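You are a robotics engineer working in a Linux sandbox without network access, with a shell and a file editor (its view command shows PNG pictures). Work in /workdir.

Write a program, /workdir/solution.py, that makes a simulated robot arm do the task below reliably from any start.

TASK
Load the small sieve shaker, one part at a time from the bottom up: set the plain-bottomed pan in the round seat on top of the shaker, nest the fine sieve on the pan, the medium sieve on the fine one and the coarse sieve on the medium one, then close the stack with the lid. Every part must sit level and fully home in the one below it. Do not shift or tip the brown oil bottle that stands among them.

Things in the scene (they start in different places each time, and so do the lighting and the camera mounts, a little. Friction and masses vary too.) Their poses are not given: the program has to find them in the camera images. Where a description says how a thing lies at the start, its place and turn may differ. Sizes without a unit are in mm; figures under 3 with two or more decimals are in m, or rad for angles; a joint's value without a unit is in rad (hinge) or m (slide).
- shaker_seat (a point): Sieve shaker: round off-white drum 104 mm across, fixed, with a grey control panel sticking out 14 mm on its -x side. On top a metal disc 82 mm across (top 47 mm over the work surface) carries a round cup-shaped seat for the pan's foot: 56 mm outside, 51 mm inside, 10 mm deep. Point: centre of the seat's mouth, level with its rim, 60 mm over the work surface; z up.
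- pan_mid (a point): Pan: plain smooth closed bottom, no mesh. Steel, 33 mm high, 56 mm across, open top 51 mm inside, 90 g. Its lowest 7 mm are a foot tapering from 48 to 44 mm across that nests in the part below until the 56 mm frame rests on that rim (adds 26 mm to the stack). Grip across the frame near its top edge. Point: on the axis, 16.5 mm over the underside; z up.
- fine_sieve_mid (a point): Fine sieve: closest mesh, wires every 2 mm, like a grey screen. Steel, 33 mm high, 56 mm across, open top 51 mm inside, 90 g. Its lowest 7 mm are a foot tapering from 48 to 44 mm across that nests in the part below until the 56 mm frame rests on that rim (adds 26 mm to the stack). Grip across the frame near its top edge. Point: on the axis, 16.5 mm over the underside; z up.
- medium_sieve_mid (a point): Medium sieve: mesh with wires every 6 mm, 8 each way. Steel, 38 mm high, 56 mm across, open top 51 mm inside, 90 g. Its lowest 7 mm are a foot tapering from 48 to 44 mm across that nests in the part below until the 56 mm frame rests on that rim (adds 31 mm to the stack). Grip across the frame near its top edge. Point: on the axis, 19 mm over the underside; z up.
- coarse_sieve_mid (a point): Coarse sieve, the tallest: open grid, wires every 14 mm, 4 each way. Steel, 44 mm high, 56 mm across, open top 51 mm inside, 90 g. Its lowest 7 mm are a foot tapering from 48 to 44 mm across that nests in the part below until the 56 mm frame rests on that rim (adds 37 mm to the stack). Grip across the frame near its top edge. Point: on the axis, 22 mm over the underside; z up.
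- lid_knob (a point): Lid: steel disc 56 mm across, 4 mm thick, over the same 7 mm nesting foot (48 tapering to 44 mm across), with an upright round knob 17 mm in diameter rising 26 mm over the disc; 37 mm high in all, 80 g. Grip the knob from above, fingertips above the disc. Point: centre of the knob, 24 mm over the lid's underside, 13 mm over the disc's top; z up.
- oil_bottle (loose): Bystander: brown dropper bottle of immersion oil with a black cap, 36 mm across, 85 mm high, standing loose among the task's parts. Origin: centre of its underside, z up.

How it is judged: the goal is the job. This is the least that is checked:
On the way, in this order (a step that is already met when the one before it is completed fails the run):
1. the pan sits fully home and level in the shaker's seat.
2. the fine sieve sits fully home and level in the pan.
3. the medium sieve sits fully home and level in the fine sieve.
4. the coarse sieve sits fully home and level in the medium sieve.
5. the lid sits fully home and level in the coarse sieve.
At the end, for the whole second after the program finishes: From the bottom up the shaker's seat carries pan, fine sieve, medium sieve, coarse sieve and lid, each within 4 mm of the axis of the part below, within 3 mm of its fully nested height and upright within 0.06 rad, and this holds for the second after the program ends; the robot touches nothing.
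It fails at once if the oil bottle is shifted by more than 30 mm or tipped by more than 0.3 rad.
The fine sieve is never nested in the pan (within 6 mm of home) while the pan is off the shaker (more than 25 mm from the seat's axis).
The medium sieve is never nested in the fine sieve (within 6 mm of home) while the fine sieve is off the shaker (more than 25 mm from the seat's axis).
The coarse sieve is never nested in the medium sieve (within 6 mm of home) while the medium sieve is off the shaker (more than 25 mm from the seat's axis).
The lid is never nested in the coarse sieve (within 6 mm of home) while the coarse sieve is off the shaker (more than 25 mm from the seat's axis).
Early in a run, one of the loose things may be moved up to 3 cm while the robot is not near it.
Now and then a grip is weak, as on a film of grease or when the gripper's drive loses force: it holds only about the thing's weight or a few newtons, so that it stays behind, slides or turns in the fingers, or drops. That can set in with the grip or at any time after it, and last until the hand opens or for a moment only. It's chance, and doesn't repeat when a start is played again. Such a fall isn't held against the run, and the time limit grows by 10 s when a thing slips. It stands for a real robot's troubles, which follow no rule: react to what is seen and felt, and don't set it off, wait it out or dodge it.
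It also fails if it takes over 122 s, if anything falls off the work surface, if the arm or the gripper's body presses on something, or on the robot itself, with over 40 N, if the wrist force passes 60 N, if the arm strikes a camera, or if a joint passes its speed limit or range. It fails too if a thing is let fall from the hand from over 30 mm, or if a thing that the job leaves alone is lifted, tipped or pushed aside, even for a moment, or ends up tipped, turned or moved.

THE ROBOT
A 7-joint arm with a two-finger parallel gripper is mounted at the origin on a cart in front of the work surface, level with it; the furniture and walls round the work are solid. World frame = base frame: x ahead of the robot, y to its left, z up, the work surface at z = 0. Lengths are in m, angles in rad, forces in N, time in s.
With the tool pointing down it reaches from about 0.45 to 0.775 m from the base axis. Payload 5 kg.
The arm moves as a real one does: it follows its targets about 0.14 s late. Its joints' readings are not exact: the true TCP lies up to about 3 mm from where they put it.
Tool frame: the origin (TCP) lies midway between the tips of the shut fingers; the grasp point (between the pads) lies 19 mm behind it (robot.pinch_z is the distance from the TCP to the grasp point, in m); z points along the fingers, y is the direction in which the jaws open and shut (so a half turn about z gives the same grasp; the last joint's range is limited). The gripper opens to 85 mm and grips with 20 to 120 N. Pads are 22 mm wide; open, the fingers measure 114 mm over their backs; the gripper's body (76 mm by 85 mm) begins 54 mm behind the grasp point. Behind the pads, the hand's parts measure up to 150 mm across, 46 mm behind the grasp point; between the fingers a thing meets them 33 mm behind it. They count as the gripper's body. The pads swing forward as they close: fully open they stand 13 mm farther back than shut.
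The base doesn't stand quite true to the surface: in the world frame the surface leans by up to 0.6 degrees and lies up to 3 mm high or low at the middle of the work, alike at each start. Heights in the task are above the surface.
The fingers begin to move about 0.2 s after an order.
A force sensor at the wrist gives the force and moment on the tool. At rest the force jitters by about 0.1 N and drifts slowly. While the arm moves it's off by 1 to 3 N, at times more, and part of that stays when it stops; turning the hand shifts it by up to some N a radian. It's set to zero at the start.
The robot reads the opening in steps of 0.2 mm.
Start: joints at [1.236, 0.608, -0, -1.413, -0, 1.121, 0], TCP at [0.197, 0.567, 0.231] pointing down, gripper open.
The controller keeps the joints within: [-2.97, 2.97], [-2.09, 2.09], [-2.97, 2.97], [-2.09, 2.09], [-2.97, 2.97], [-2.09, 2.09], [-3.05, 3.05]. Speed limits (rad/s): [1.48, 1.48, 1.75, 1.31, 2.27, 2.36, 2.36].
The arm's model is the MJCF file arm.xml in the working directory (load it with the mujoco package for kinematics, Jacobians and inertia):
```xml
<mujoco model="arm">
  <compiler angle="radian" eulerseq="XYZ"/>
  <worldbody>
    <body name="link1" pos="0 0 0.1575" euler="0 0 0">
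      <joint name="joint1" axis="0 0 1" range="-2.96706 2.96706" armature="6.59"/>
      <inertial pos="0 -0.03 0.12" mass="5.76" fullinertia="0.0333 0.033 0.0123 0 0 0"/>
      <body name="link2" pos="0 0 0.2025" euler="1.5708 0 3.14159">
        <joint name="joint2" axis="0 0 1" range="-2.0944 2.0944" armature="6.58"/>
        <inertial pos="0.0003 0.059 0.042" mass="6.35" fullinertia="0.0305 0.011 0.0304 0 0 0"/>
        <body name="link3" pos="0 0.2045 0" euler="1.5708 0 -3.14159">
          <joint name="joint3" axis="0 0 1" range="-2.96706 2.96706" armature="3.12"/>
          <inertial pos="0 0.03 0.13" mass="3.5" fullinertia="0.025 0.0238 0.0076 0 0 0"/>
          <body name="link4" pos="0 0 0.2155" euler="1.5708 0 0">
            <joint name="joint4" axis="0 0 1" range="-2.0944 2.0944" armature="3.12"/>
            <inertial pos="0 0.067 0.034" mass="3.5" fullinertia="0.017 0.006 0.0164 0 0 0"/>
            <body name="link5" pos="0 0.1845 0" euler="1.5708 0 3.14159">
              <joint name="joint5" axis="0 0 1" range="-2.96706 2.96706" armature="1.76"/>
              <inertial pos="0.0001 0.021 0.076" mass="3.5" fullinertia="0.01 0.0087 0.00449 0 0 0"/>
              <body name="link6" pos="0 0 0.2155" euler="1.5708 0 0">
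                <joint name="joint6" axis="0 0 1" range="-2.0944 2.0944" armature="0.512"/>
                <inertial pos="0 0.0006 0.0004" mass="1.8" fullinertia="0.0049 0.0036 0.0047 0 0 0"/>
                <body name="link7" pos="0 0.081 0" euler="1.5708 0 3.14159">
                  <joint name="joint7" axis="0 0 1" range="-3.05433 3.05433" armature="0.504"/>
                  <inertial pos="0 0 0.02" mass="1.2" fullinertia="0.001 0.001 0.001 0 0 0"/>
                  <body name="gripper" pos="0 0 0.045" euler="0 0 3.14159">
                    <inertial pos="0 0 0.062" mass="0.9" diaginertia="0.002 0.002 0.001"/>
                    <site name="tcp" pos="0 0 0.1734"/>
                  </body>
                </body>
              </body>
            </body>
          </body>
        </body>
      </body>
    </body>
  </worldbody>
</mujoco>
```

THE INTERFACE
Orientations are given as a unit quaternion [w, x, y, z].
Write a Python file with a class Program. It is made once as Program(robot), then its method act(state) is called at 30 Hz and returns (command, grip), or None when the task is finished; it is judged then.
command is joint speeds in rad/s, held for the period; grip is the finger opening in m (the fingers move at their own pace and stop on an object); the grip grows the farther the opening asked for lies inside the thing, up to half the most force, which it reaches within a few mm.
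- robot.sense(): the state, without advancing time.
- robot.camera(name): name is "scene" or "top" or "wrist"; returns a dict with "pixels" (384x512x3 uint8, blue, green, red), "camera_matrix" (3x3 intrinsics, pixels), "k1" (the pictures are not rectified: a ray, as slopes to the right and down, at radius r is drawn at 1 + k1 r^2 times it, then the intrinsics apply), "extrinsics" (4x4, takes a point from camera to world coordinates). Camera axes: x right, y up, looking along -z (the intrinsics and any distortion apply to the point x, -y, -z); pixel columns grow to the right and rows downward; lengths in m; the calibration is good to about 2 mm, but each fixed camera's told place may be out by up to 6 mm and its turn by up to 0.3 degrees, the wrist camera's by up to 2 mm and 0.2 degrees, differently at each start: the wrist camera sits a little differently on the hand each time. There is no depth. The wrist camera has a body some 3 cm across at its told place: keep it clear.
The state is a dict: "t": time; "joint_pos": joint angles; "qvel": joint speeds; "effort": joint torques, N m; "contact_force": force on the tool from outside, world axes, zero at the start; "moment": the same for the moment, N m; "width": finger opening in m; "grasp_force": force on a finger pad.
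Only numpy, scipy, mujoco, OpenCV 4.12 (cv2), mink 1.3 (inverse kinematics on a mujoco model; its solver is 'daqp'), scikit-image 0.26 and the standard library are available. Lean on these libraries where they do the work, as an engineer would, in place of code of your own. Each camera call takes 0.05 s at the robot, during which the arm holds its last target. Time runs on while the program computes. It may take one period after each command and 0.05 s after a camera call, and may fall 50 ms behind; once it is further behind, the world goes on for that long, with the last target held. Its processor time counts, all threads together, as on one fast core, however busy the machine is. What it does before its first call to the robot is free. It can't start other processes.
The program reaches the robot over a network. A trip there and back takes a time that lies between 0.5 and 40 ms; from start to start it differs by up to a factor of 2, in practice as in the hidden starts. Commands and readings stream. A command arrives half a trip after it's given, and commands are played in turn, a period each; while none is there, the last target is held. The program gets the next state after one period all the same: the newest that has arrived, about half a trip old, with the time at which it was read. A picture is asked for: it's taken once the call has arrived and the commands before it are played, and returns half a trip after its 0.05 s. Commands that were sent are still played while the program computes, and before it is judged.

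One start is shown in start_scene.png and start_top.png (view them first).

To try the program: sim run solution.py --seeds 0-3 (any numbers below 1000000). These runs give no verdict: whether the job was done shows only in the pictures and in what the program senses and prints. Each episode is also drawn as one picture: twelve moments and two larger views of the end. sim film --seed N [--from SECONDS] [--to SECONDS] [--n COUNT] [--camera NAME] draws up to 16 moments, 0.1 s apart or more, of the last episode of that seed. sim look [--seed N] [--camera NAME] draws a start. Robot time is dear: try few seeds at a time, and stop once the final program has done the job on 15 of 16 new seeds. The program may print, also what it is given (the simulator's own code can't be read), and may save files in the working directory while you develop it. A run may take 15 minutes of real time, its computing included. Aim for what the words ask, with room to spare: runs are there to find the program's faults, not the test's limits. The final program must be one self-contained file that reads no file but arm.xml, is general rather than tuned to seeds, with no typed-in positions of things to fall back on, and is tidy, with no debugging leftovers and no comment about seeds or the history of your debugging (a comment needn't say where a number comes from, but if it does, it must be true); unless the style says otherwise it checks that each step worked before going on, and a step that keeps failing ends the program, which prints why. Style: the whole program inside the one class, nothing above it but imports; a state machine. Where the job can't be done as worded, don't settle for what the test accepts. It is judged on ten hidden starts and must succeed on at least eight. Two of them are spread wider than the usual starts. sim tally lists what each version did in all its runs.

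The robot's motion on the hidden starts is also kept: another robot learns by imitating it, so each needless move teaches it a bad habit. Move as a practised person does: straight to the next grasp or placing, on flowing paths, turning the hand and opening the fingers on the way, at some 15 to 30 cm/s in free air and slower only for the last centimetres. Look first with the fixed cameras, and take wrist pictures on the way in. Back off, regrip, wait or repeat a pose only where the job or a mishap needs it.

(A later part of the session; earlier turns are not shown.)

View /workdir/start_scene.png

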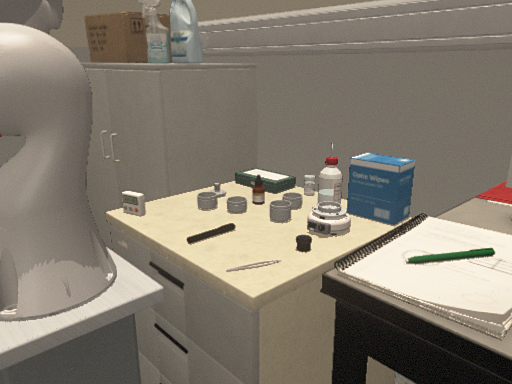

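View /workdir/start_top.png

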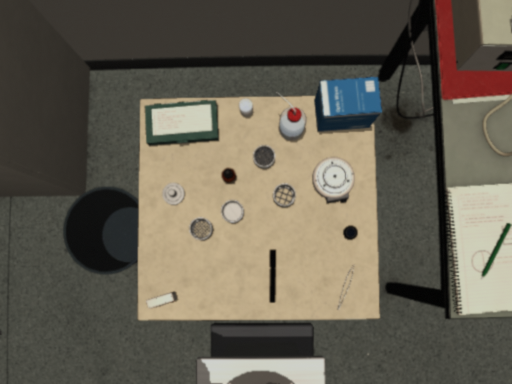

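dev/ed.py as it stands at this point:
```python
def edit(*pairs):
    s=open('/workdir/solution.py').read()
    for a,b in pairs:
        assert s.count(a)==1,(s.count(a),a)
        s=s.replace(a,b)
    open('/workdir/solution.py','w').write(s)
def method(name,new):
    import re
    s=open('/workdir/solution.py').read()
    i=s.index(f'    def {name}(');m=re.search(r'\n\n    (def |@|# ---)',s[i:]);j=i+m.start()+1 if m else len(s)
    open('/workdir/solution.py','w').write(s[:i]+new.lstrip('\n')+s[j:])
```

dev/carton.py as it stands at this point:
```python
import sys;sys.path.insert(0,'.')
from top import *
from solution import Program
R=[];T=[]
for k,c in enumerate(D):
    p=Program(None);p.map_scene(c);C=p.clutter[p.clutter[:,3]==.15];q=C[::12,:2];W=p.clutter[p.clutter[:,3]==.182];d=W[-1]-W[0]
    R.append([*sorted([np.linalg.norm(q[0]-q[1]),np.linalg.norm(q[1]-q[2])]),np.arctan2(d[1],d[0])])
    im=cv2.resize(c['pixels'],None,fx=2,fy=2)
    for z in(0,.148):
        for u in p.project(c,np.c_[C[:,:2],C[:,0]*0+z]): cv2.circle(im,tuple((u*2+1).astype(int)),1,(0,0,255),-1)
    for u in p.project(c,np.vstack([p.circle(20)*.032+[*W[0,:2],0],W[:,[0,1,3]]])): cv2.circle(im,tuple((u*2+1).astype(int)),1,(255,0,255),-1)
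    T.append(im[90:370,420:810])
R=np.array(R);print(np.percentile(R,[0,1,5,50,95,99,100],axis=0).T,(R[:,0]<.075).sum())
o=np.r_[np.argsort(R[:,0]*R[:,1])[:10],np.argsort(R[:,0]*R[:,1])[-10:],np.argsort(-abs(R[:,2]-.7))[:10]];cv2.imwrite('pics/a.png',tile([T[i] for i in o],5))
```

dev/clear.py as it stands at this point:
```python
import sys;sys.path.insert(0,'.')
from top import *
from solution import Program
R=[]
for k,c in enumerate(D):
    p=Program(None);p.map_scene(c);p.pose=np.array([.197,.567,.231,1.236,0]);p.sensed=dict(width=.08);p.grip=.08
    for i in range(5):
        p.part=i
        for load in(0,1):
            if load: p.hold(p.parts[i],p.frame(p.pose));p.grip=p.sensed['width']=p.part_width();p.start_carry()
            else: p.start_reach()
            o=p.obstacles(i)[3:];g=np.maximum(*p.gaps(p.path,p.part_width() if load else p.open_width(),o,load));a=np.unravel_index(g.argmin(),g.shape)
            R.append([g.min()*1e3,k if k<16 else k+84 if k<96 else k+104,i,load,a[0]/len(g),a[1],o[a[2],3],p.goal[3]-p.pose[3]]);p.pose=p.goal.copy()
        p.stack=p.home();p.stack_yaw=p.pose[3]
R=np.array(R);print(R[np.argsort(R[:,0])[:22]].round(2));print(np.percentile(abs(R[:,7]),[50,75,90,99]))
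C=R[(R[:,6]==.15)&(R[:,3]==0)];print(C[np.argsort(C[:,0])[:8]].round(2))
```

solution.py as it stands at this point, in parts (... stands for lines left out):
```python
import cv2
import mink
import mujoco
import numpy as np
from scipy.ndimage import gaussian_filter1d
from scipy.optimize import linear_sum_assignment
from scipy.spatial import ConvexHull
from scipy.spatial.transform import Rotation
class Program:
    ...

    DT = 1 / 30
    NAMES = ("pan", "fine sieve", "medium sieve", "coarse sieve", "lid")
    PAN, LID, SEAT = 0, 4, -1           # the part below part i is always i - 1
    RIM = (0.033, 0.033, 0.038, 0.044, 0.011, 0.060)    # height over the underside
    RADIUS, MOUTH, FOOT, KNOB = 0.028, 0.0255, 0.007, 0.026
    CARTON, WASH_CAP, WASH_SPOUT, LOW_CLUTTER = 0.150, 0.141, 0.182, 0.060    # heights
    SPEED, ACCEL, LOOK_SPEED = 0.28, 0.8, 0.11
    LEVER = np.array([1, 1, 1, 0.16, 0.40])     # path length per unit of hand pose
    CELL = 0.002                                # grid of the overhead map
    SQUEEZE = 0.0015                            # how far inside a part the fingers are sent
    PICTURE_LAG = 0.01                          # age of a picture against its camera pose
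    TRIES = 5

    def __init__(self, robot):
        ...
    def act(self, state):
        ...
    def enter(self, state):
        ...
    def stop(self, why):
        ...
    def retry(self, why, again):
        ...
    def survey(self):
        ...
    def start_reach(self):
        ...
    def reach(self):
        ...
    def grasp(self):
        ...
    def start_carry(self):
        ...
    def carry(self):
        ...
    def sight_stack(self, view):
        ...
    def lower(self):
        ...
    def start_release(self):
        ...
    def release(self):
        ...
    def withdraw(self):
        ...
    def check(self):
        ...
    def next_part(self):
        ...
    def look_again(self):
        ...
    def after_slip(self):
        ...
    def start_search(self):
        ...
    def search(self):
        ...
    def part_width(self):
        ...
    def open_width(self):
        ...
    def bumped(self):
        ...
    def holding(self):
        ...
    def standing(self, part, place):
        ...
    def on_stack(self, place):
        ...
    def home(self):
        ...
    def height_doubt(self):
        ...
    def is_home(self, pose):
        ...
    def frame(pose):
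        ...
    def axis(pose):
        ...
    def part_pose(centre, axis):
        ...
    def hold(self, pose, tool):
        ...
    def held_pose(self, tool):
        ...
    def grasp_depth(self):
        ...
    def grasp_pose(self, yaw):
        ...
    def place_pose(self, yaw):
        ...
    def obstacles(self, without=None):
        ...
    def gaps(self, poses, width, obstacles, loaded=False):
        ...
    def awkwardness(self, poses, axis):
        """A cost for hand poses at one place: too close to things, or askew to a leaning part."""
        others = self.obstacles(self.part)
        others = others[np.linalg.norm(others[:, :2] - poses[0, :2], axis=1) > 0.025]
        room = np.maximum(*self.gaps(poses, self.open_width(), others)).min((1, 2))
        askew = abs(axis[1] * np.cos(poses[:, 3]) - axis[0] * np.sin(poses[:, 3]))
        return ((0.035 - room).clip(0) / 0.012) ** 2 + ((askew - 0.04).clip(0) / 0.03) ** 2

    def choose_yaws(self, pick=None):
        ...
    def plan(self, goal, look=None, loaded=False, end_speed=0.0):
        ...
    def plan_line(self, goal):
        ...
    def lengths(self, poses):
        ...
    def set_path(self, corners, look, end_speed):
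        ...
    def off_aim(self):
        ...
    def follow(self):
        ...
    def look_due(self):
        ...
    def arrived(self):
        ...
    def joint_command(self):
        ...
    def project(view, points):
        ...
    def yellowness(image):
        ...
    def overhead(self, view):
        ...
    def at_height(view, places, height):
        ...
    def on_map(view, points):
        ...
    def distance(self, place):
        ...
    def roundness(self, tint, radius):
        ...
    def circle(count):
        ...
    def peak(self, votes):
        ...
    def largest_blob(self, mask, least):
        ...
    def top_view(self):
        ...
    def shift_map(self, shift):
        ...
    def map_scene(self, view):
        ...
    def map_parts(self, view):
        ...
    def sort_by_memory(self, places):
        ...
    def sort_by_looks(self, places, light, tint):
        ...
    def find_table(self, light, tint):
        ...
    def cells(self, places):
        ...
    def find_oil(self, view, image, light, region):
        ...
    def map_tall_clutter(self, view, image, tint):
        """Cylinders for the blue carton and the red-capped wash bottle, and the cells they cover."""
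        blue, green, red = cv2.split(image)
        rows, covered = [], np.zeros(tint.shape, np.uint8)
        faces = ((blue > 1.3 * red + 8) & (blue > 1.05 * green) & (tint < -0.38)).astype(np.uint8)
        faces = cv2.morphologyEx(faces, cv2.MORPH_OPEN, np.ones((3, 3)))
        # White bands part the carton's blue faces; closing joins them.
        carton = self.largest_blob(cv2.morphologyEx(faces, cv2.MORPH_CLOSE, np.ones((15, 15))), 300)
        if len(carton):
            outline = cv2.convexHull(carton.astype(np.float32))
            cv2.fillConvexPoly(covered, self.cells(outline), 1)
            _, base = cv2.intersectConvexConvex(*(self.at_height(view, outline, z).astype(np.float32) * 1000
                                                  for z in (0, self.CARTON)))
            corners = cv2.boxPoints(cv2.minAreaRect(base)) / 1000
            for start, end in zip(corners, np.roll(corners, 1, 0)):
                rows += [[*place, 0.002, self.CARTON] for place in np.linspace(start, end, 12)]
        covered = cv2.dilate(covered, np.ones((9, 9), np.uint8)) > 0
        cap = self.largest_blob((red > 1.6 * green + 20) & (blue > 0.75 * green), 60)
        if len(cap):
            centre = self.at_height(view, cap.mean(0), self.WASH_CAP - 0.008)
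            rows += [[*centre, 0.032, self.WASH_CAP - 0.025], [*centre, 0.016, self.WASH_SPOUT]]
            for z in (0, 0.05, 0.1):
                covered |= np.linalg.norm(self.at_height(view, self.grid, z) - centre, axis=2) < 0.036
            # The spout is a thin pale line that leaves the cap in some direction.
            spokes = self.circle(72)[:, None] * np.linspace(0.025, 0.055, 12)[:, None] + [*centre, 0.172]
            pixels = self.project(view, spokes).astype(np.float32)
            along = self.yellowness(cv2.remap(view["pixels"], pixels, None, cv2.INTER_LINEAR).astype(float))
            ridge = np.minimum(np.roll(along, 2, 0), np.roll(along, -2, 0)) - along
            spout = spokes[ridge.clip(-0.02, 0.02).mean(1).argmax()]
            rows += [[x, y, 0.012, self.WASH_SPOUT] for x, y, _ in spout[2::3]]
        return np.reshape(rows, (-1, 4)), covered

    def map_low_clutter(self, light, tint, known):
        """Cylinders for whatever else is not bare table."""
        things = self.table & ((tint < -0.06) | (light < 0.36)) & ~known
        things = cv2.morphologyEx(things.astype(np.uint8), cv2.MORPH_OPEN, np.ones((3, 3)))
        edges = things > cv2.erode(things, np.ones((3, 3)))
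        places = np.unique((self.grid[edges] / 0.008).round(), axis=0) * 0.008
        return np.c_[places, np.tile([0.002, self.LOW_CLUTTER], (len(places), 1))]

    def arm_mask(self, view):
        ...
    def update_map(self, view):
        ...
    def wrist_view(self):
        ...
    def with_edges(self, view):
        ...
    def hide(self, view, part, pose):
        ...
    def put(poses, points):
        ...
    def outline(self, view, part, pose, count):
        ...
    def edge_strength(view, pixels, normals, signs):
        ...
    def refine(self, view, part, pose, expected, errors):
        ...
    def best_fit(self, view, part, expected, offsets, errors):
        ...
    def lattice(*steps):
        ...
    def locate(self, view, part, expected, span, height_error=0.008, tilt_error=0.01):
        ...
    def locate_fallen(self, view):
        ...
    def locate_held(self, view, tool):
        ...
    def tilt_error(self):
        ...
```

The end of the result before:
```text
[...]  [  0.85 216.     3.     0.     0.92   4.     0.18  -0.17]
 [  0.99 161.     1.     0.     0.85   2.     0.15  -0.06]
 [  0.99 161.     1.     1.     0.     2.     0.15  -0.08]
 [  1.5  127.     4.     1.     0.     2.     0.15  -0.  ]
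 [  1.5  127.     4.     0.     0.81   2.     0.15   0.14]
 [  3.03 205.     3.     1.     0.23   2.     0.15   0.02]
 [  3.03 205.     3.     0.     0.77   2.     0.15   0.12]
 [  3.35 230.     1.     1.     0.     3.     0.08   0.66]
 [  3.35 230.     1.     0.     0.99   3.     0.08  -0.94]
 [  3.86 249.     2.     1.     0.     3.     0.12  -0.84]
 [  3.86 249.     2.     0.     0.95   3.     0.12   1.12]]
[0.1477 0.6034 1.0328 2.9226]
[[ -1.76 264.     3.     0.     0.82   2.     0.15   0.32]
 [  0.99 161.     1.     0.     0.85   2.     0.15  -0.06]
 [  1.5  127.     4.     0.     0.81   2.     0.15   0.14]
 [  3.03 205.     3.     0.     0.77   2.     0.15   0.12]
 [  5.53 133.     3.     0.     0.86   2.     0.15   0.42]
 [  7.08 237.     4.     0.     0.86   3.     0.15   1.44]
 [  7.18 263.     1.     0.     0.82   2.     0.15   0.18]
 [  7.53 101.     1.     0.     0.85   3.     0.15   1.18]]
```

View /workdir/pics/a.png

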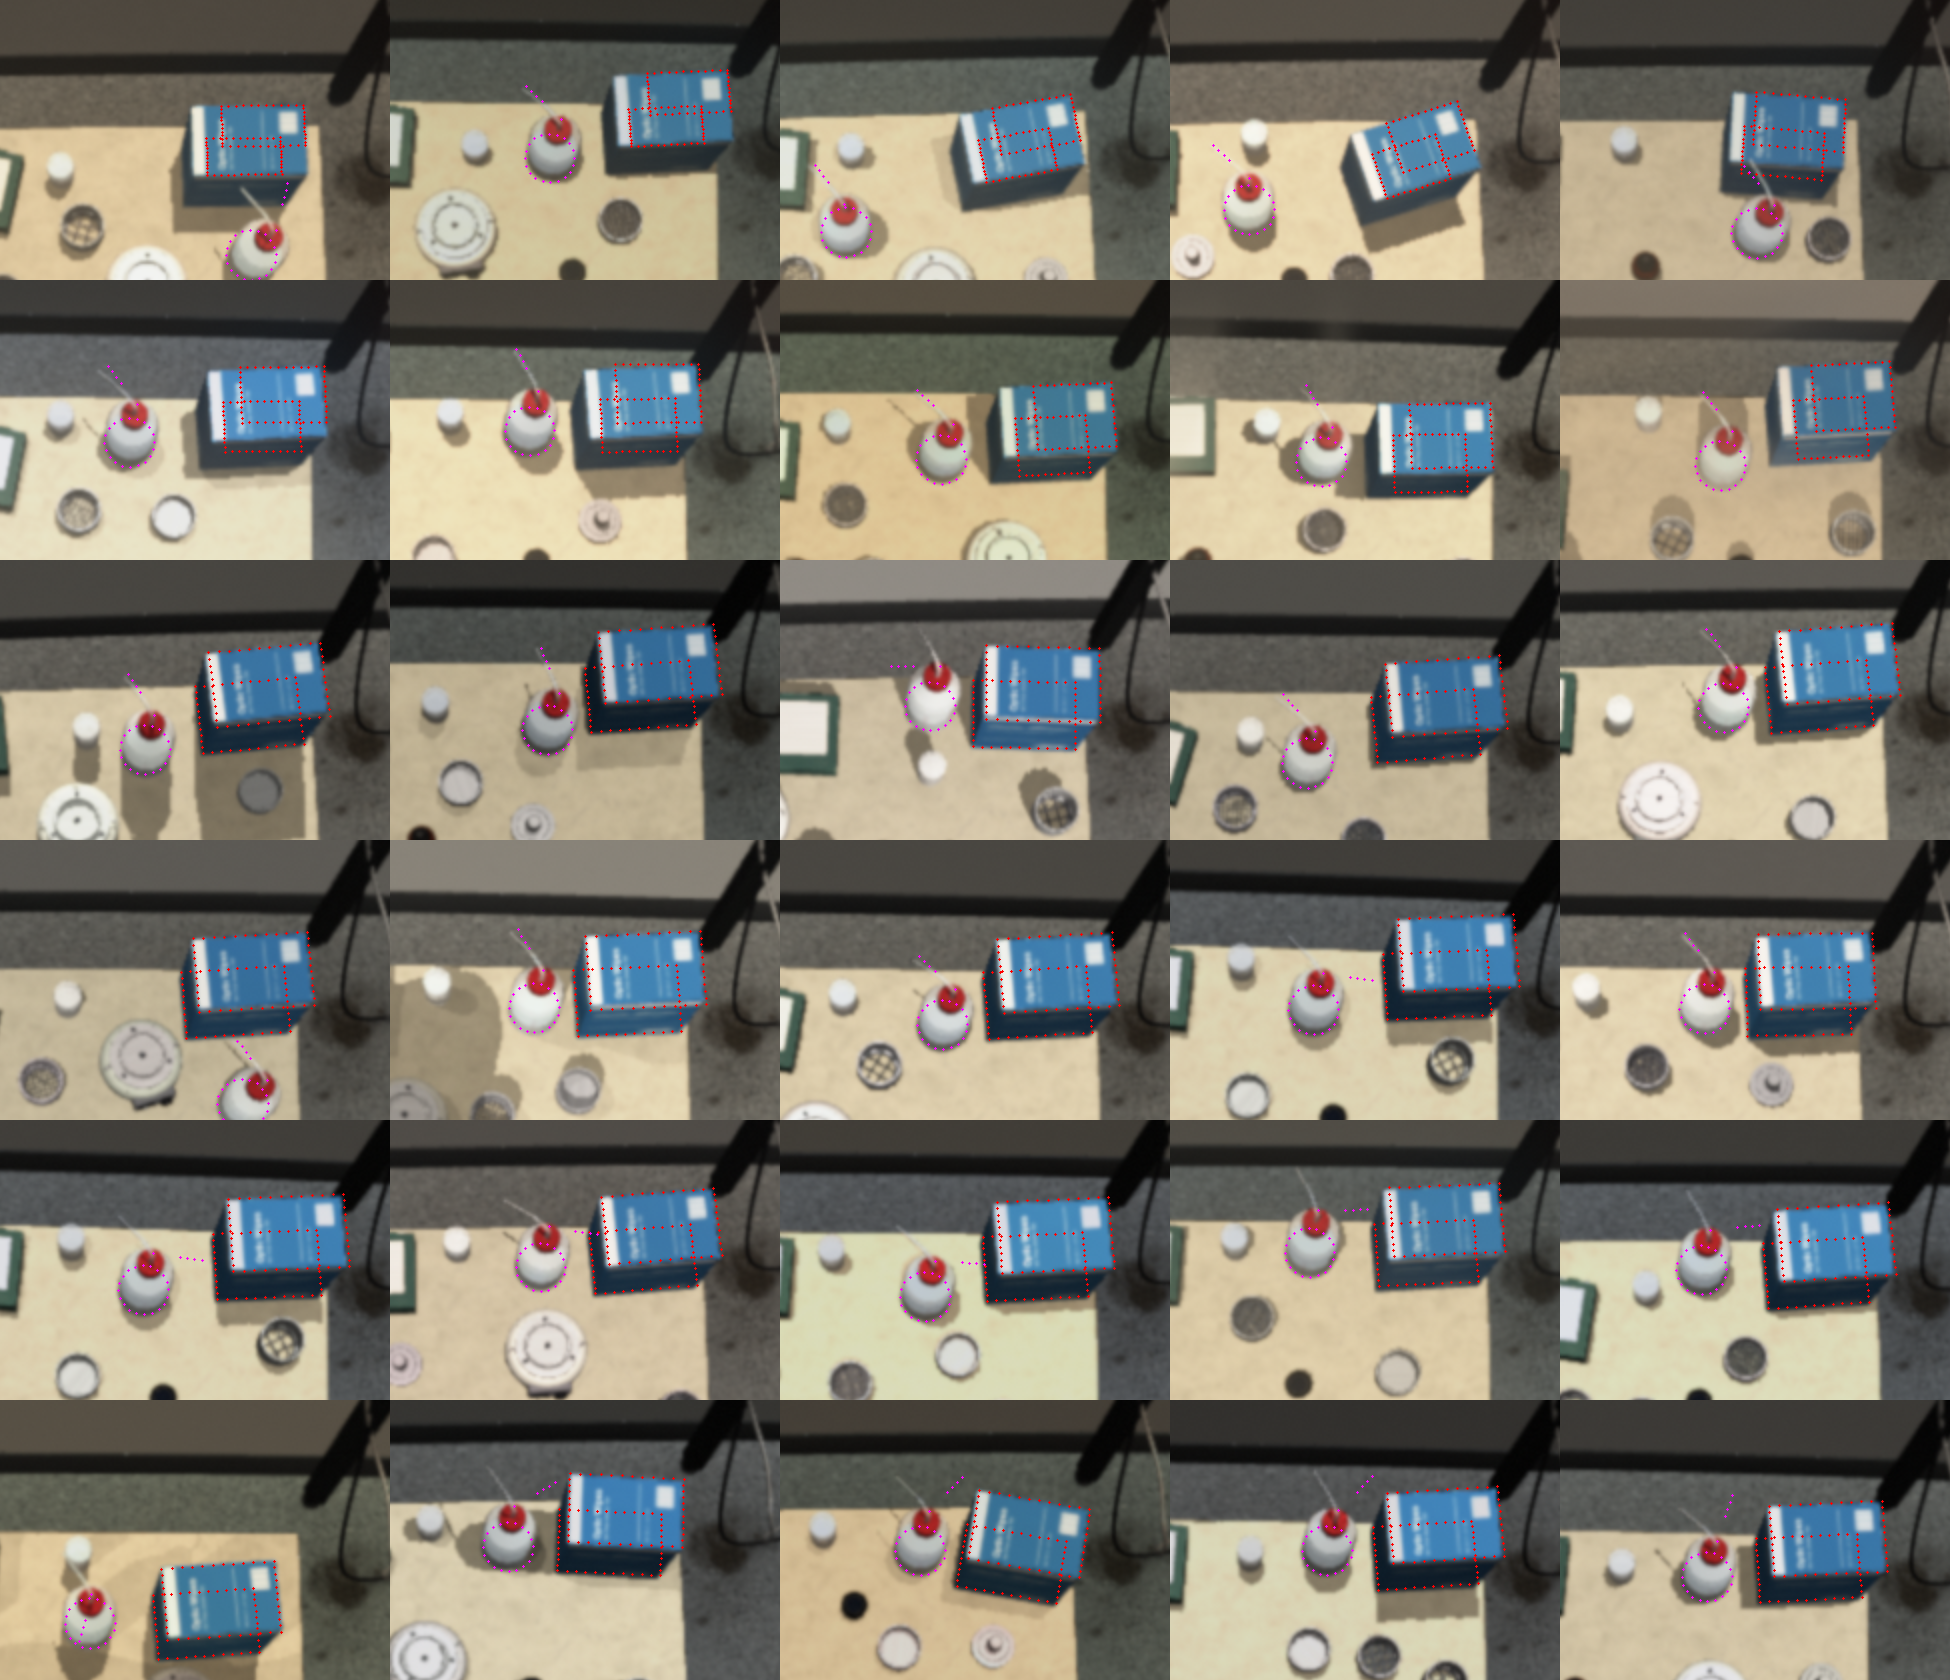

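```bash
cd /workdir/dev; python - <<'E'
from ed import *
edit(('''            corners = cv2.boxPoints(cv2.minAreaRect(base)) / 1000
''','''            corners = self.complete_carton(view, cv2.boxPoints(cv2.minAreaRect(base)) / 1000)
'''),
("    def map_low_clutter(",'''    def complete_carton(self, view, corners):
        """Grows the footprint to full size from its far corner, as the shaded near faces can be missed."""
        distances = np.linalg.norm(corners - view["extrinsics"][:2, 3], axis=1)
        far, one, _, other = np.roll(corners, -distances.argmax(), 0)
        sides = sorted((one - far, other - far), key=np.linalg.norm)
        short, long = (side * size / np.linalg.norm(side) for side, size in zip(sides, self.CARTON_SIDES))
        return np.array([far, far + short, far + short + long, far + long])

    def map_low_clutter('''),
("    SPEED, ACCEL","    CARTON_SIDES = (0.084, 0.132)\n    SPEED, ACCEL"),
('''        room = np.maximum(*self.gaps(poses, self.open_width(), others)).min((1, 2))
''','''        side, above = self.gaps(poses, self.open_width(), others)
        room = np.maximum(side, 3 * above).min(2)       # heights are known better than places
        tight = ((0.035 - room).clip(0) / 0.018) ** 2 + ((0.015 - room).clip(0) / 0.003) ** 2
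'''),
("return ((0.035 - room).clip(0) / 0.012) ** 2 + ((askew","return tight.sum(1) + ((askew"))
E
cd ..; python dev/carton.py; cp pics/a.png pics/b.png; cat >> dev/clear.py <<'E'
T=[]
for r in [r for r in R[np.argsort(R[:,0])] if r[3]==0][:15]:
    k=int(r[1]);k=k if k<16 else k-84 if k<200 else k-104;c=D[k];g=G[k,int(r[2])];im=rect(c,0,g[0]-.15,g[0]+.15,g[1]-.15,g[1]+.15,.00085)[:350,:350].copy()
    p=Program(None);p.map_scene(c)
    for x,y,rad,h in p.obstacles(): cv2.circle(im,(int((y-g[1]+.15)/.00085),int((x-g[0]+.15)/.00085)),int(rad/.00085),(0,0,255) if h>.08 else (255,0,255))
    for cx,hx,hy in((0,.02,.075),(0,.038,.043),(.06,.028,.025)):
        q=np.array([[cx+a*hx,b*hy] for a,b in((1,1),(1,-1),(-1,-1),(-1,1))])@np.array([[np.cos(g[3]),np.sin(g[3])],[-np.sin(g[3]),np.cos(g[3])]]);cv2.polylines(im,[((q[:,::-1]+.15)/.00085).astype(np.int32)],True,(0,160,0),1)
    T.append(cv2.putText(im,f'{r[1]:.0f} p{r[2]:.0f} {r[0]:.1f} box{r[5]:.0f}',(5,20),0,.6,(255,0,0),2))
cv2.imwrite('pics/a.png',tile(T,5))
E
sed -i 's/^R=\[\]/R=[];G={}/; s/else: p.start_reach()/else: p.start_reach();G[k,i]=p.goal.copy()/; s/p.obstacles(i)\[3:\]/p.obstacles(i)[3:]/' dev/clear.py; python dev/clear.py | tail -9
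```

View /workdir/pics/a.png

View /workdir/pics/b.png

```text
[[ 0.084   0.084   0.084   0.084   0.084   0.084   0.084 ]
 [ 0.132   0.132   0.132   0.132   0.132   0.132   0.132 ]
 [-1.7453 -1.6624 -0.2618  0.6109  0.9817  1.5708  2.8798]] 0
[0.0985 0.5765 1.2694 4.148 ]
[[  0.8  249.     2.     0.     0.9    3.     0.15   1.26]
 [  2.97 222.     1.     0.     0.91   3.     0.15  -3.42]
 [  3.48 231.     1.     0.     0.9    3.     0.15  -1.51]
 [  5.9  228.     1.     0.     0.91   3.     0.15  -4.01]
 [ 10.22  13.     0.     0.     0.92   2.     0.15  -4.19]
 [ 12.32 237.     4.     0.     0.85   3.     0.15   1.58]
 [ 12.44 232.     4.     0.     0.9    2.     0.15  -1.02]
 [ 12.74 137.     2.     0.     0.8    2.     0.15   0.61]]
```

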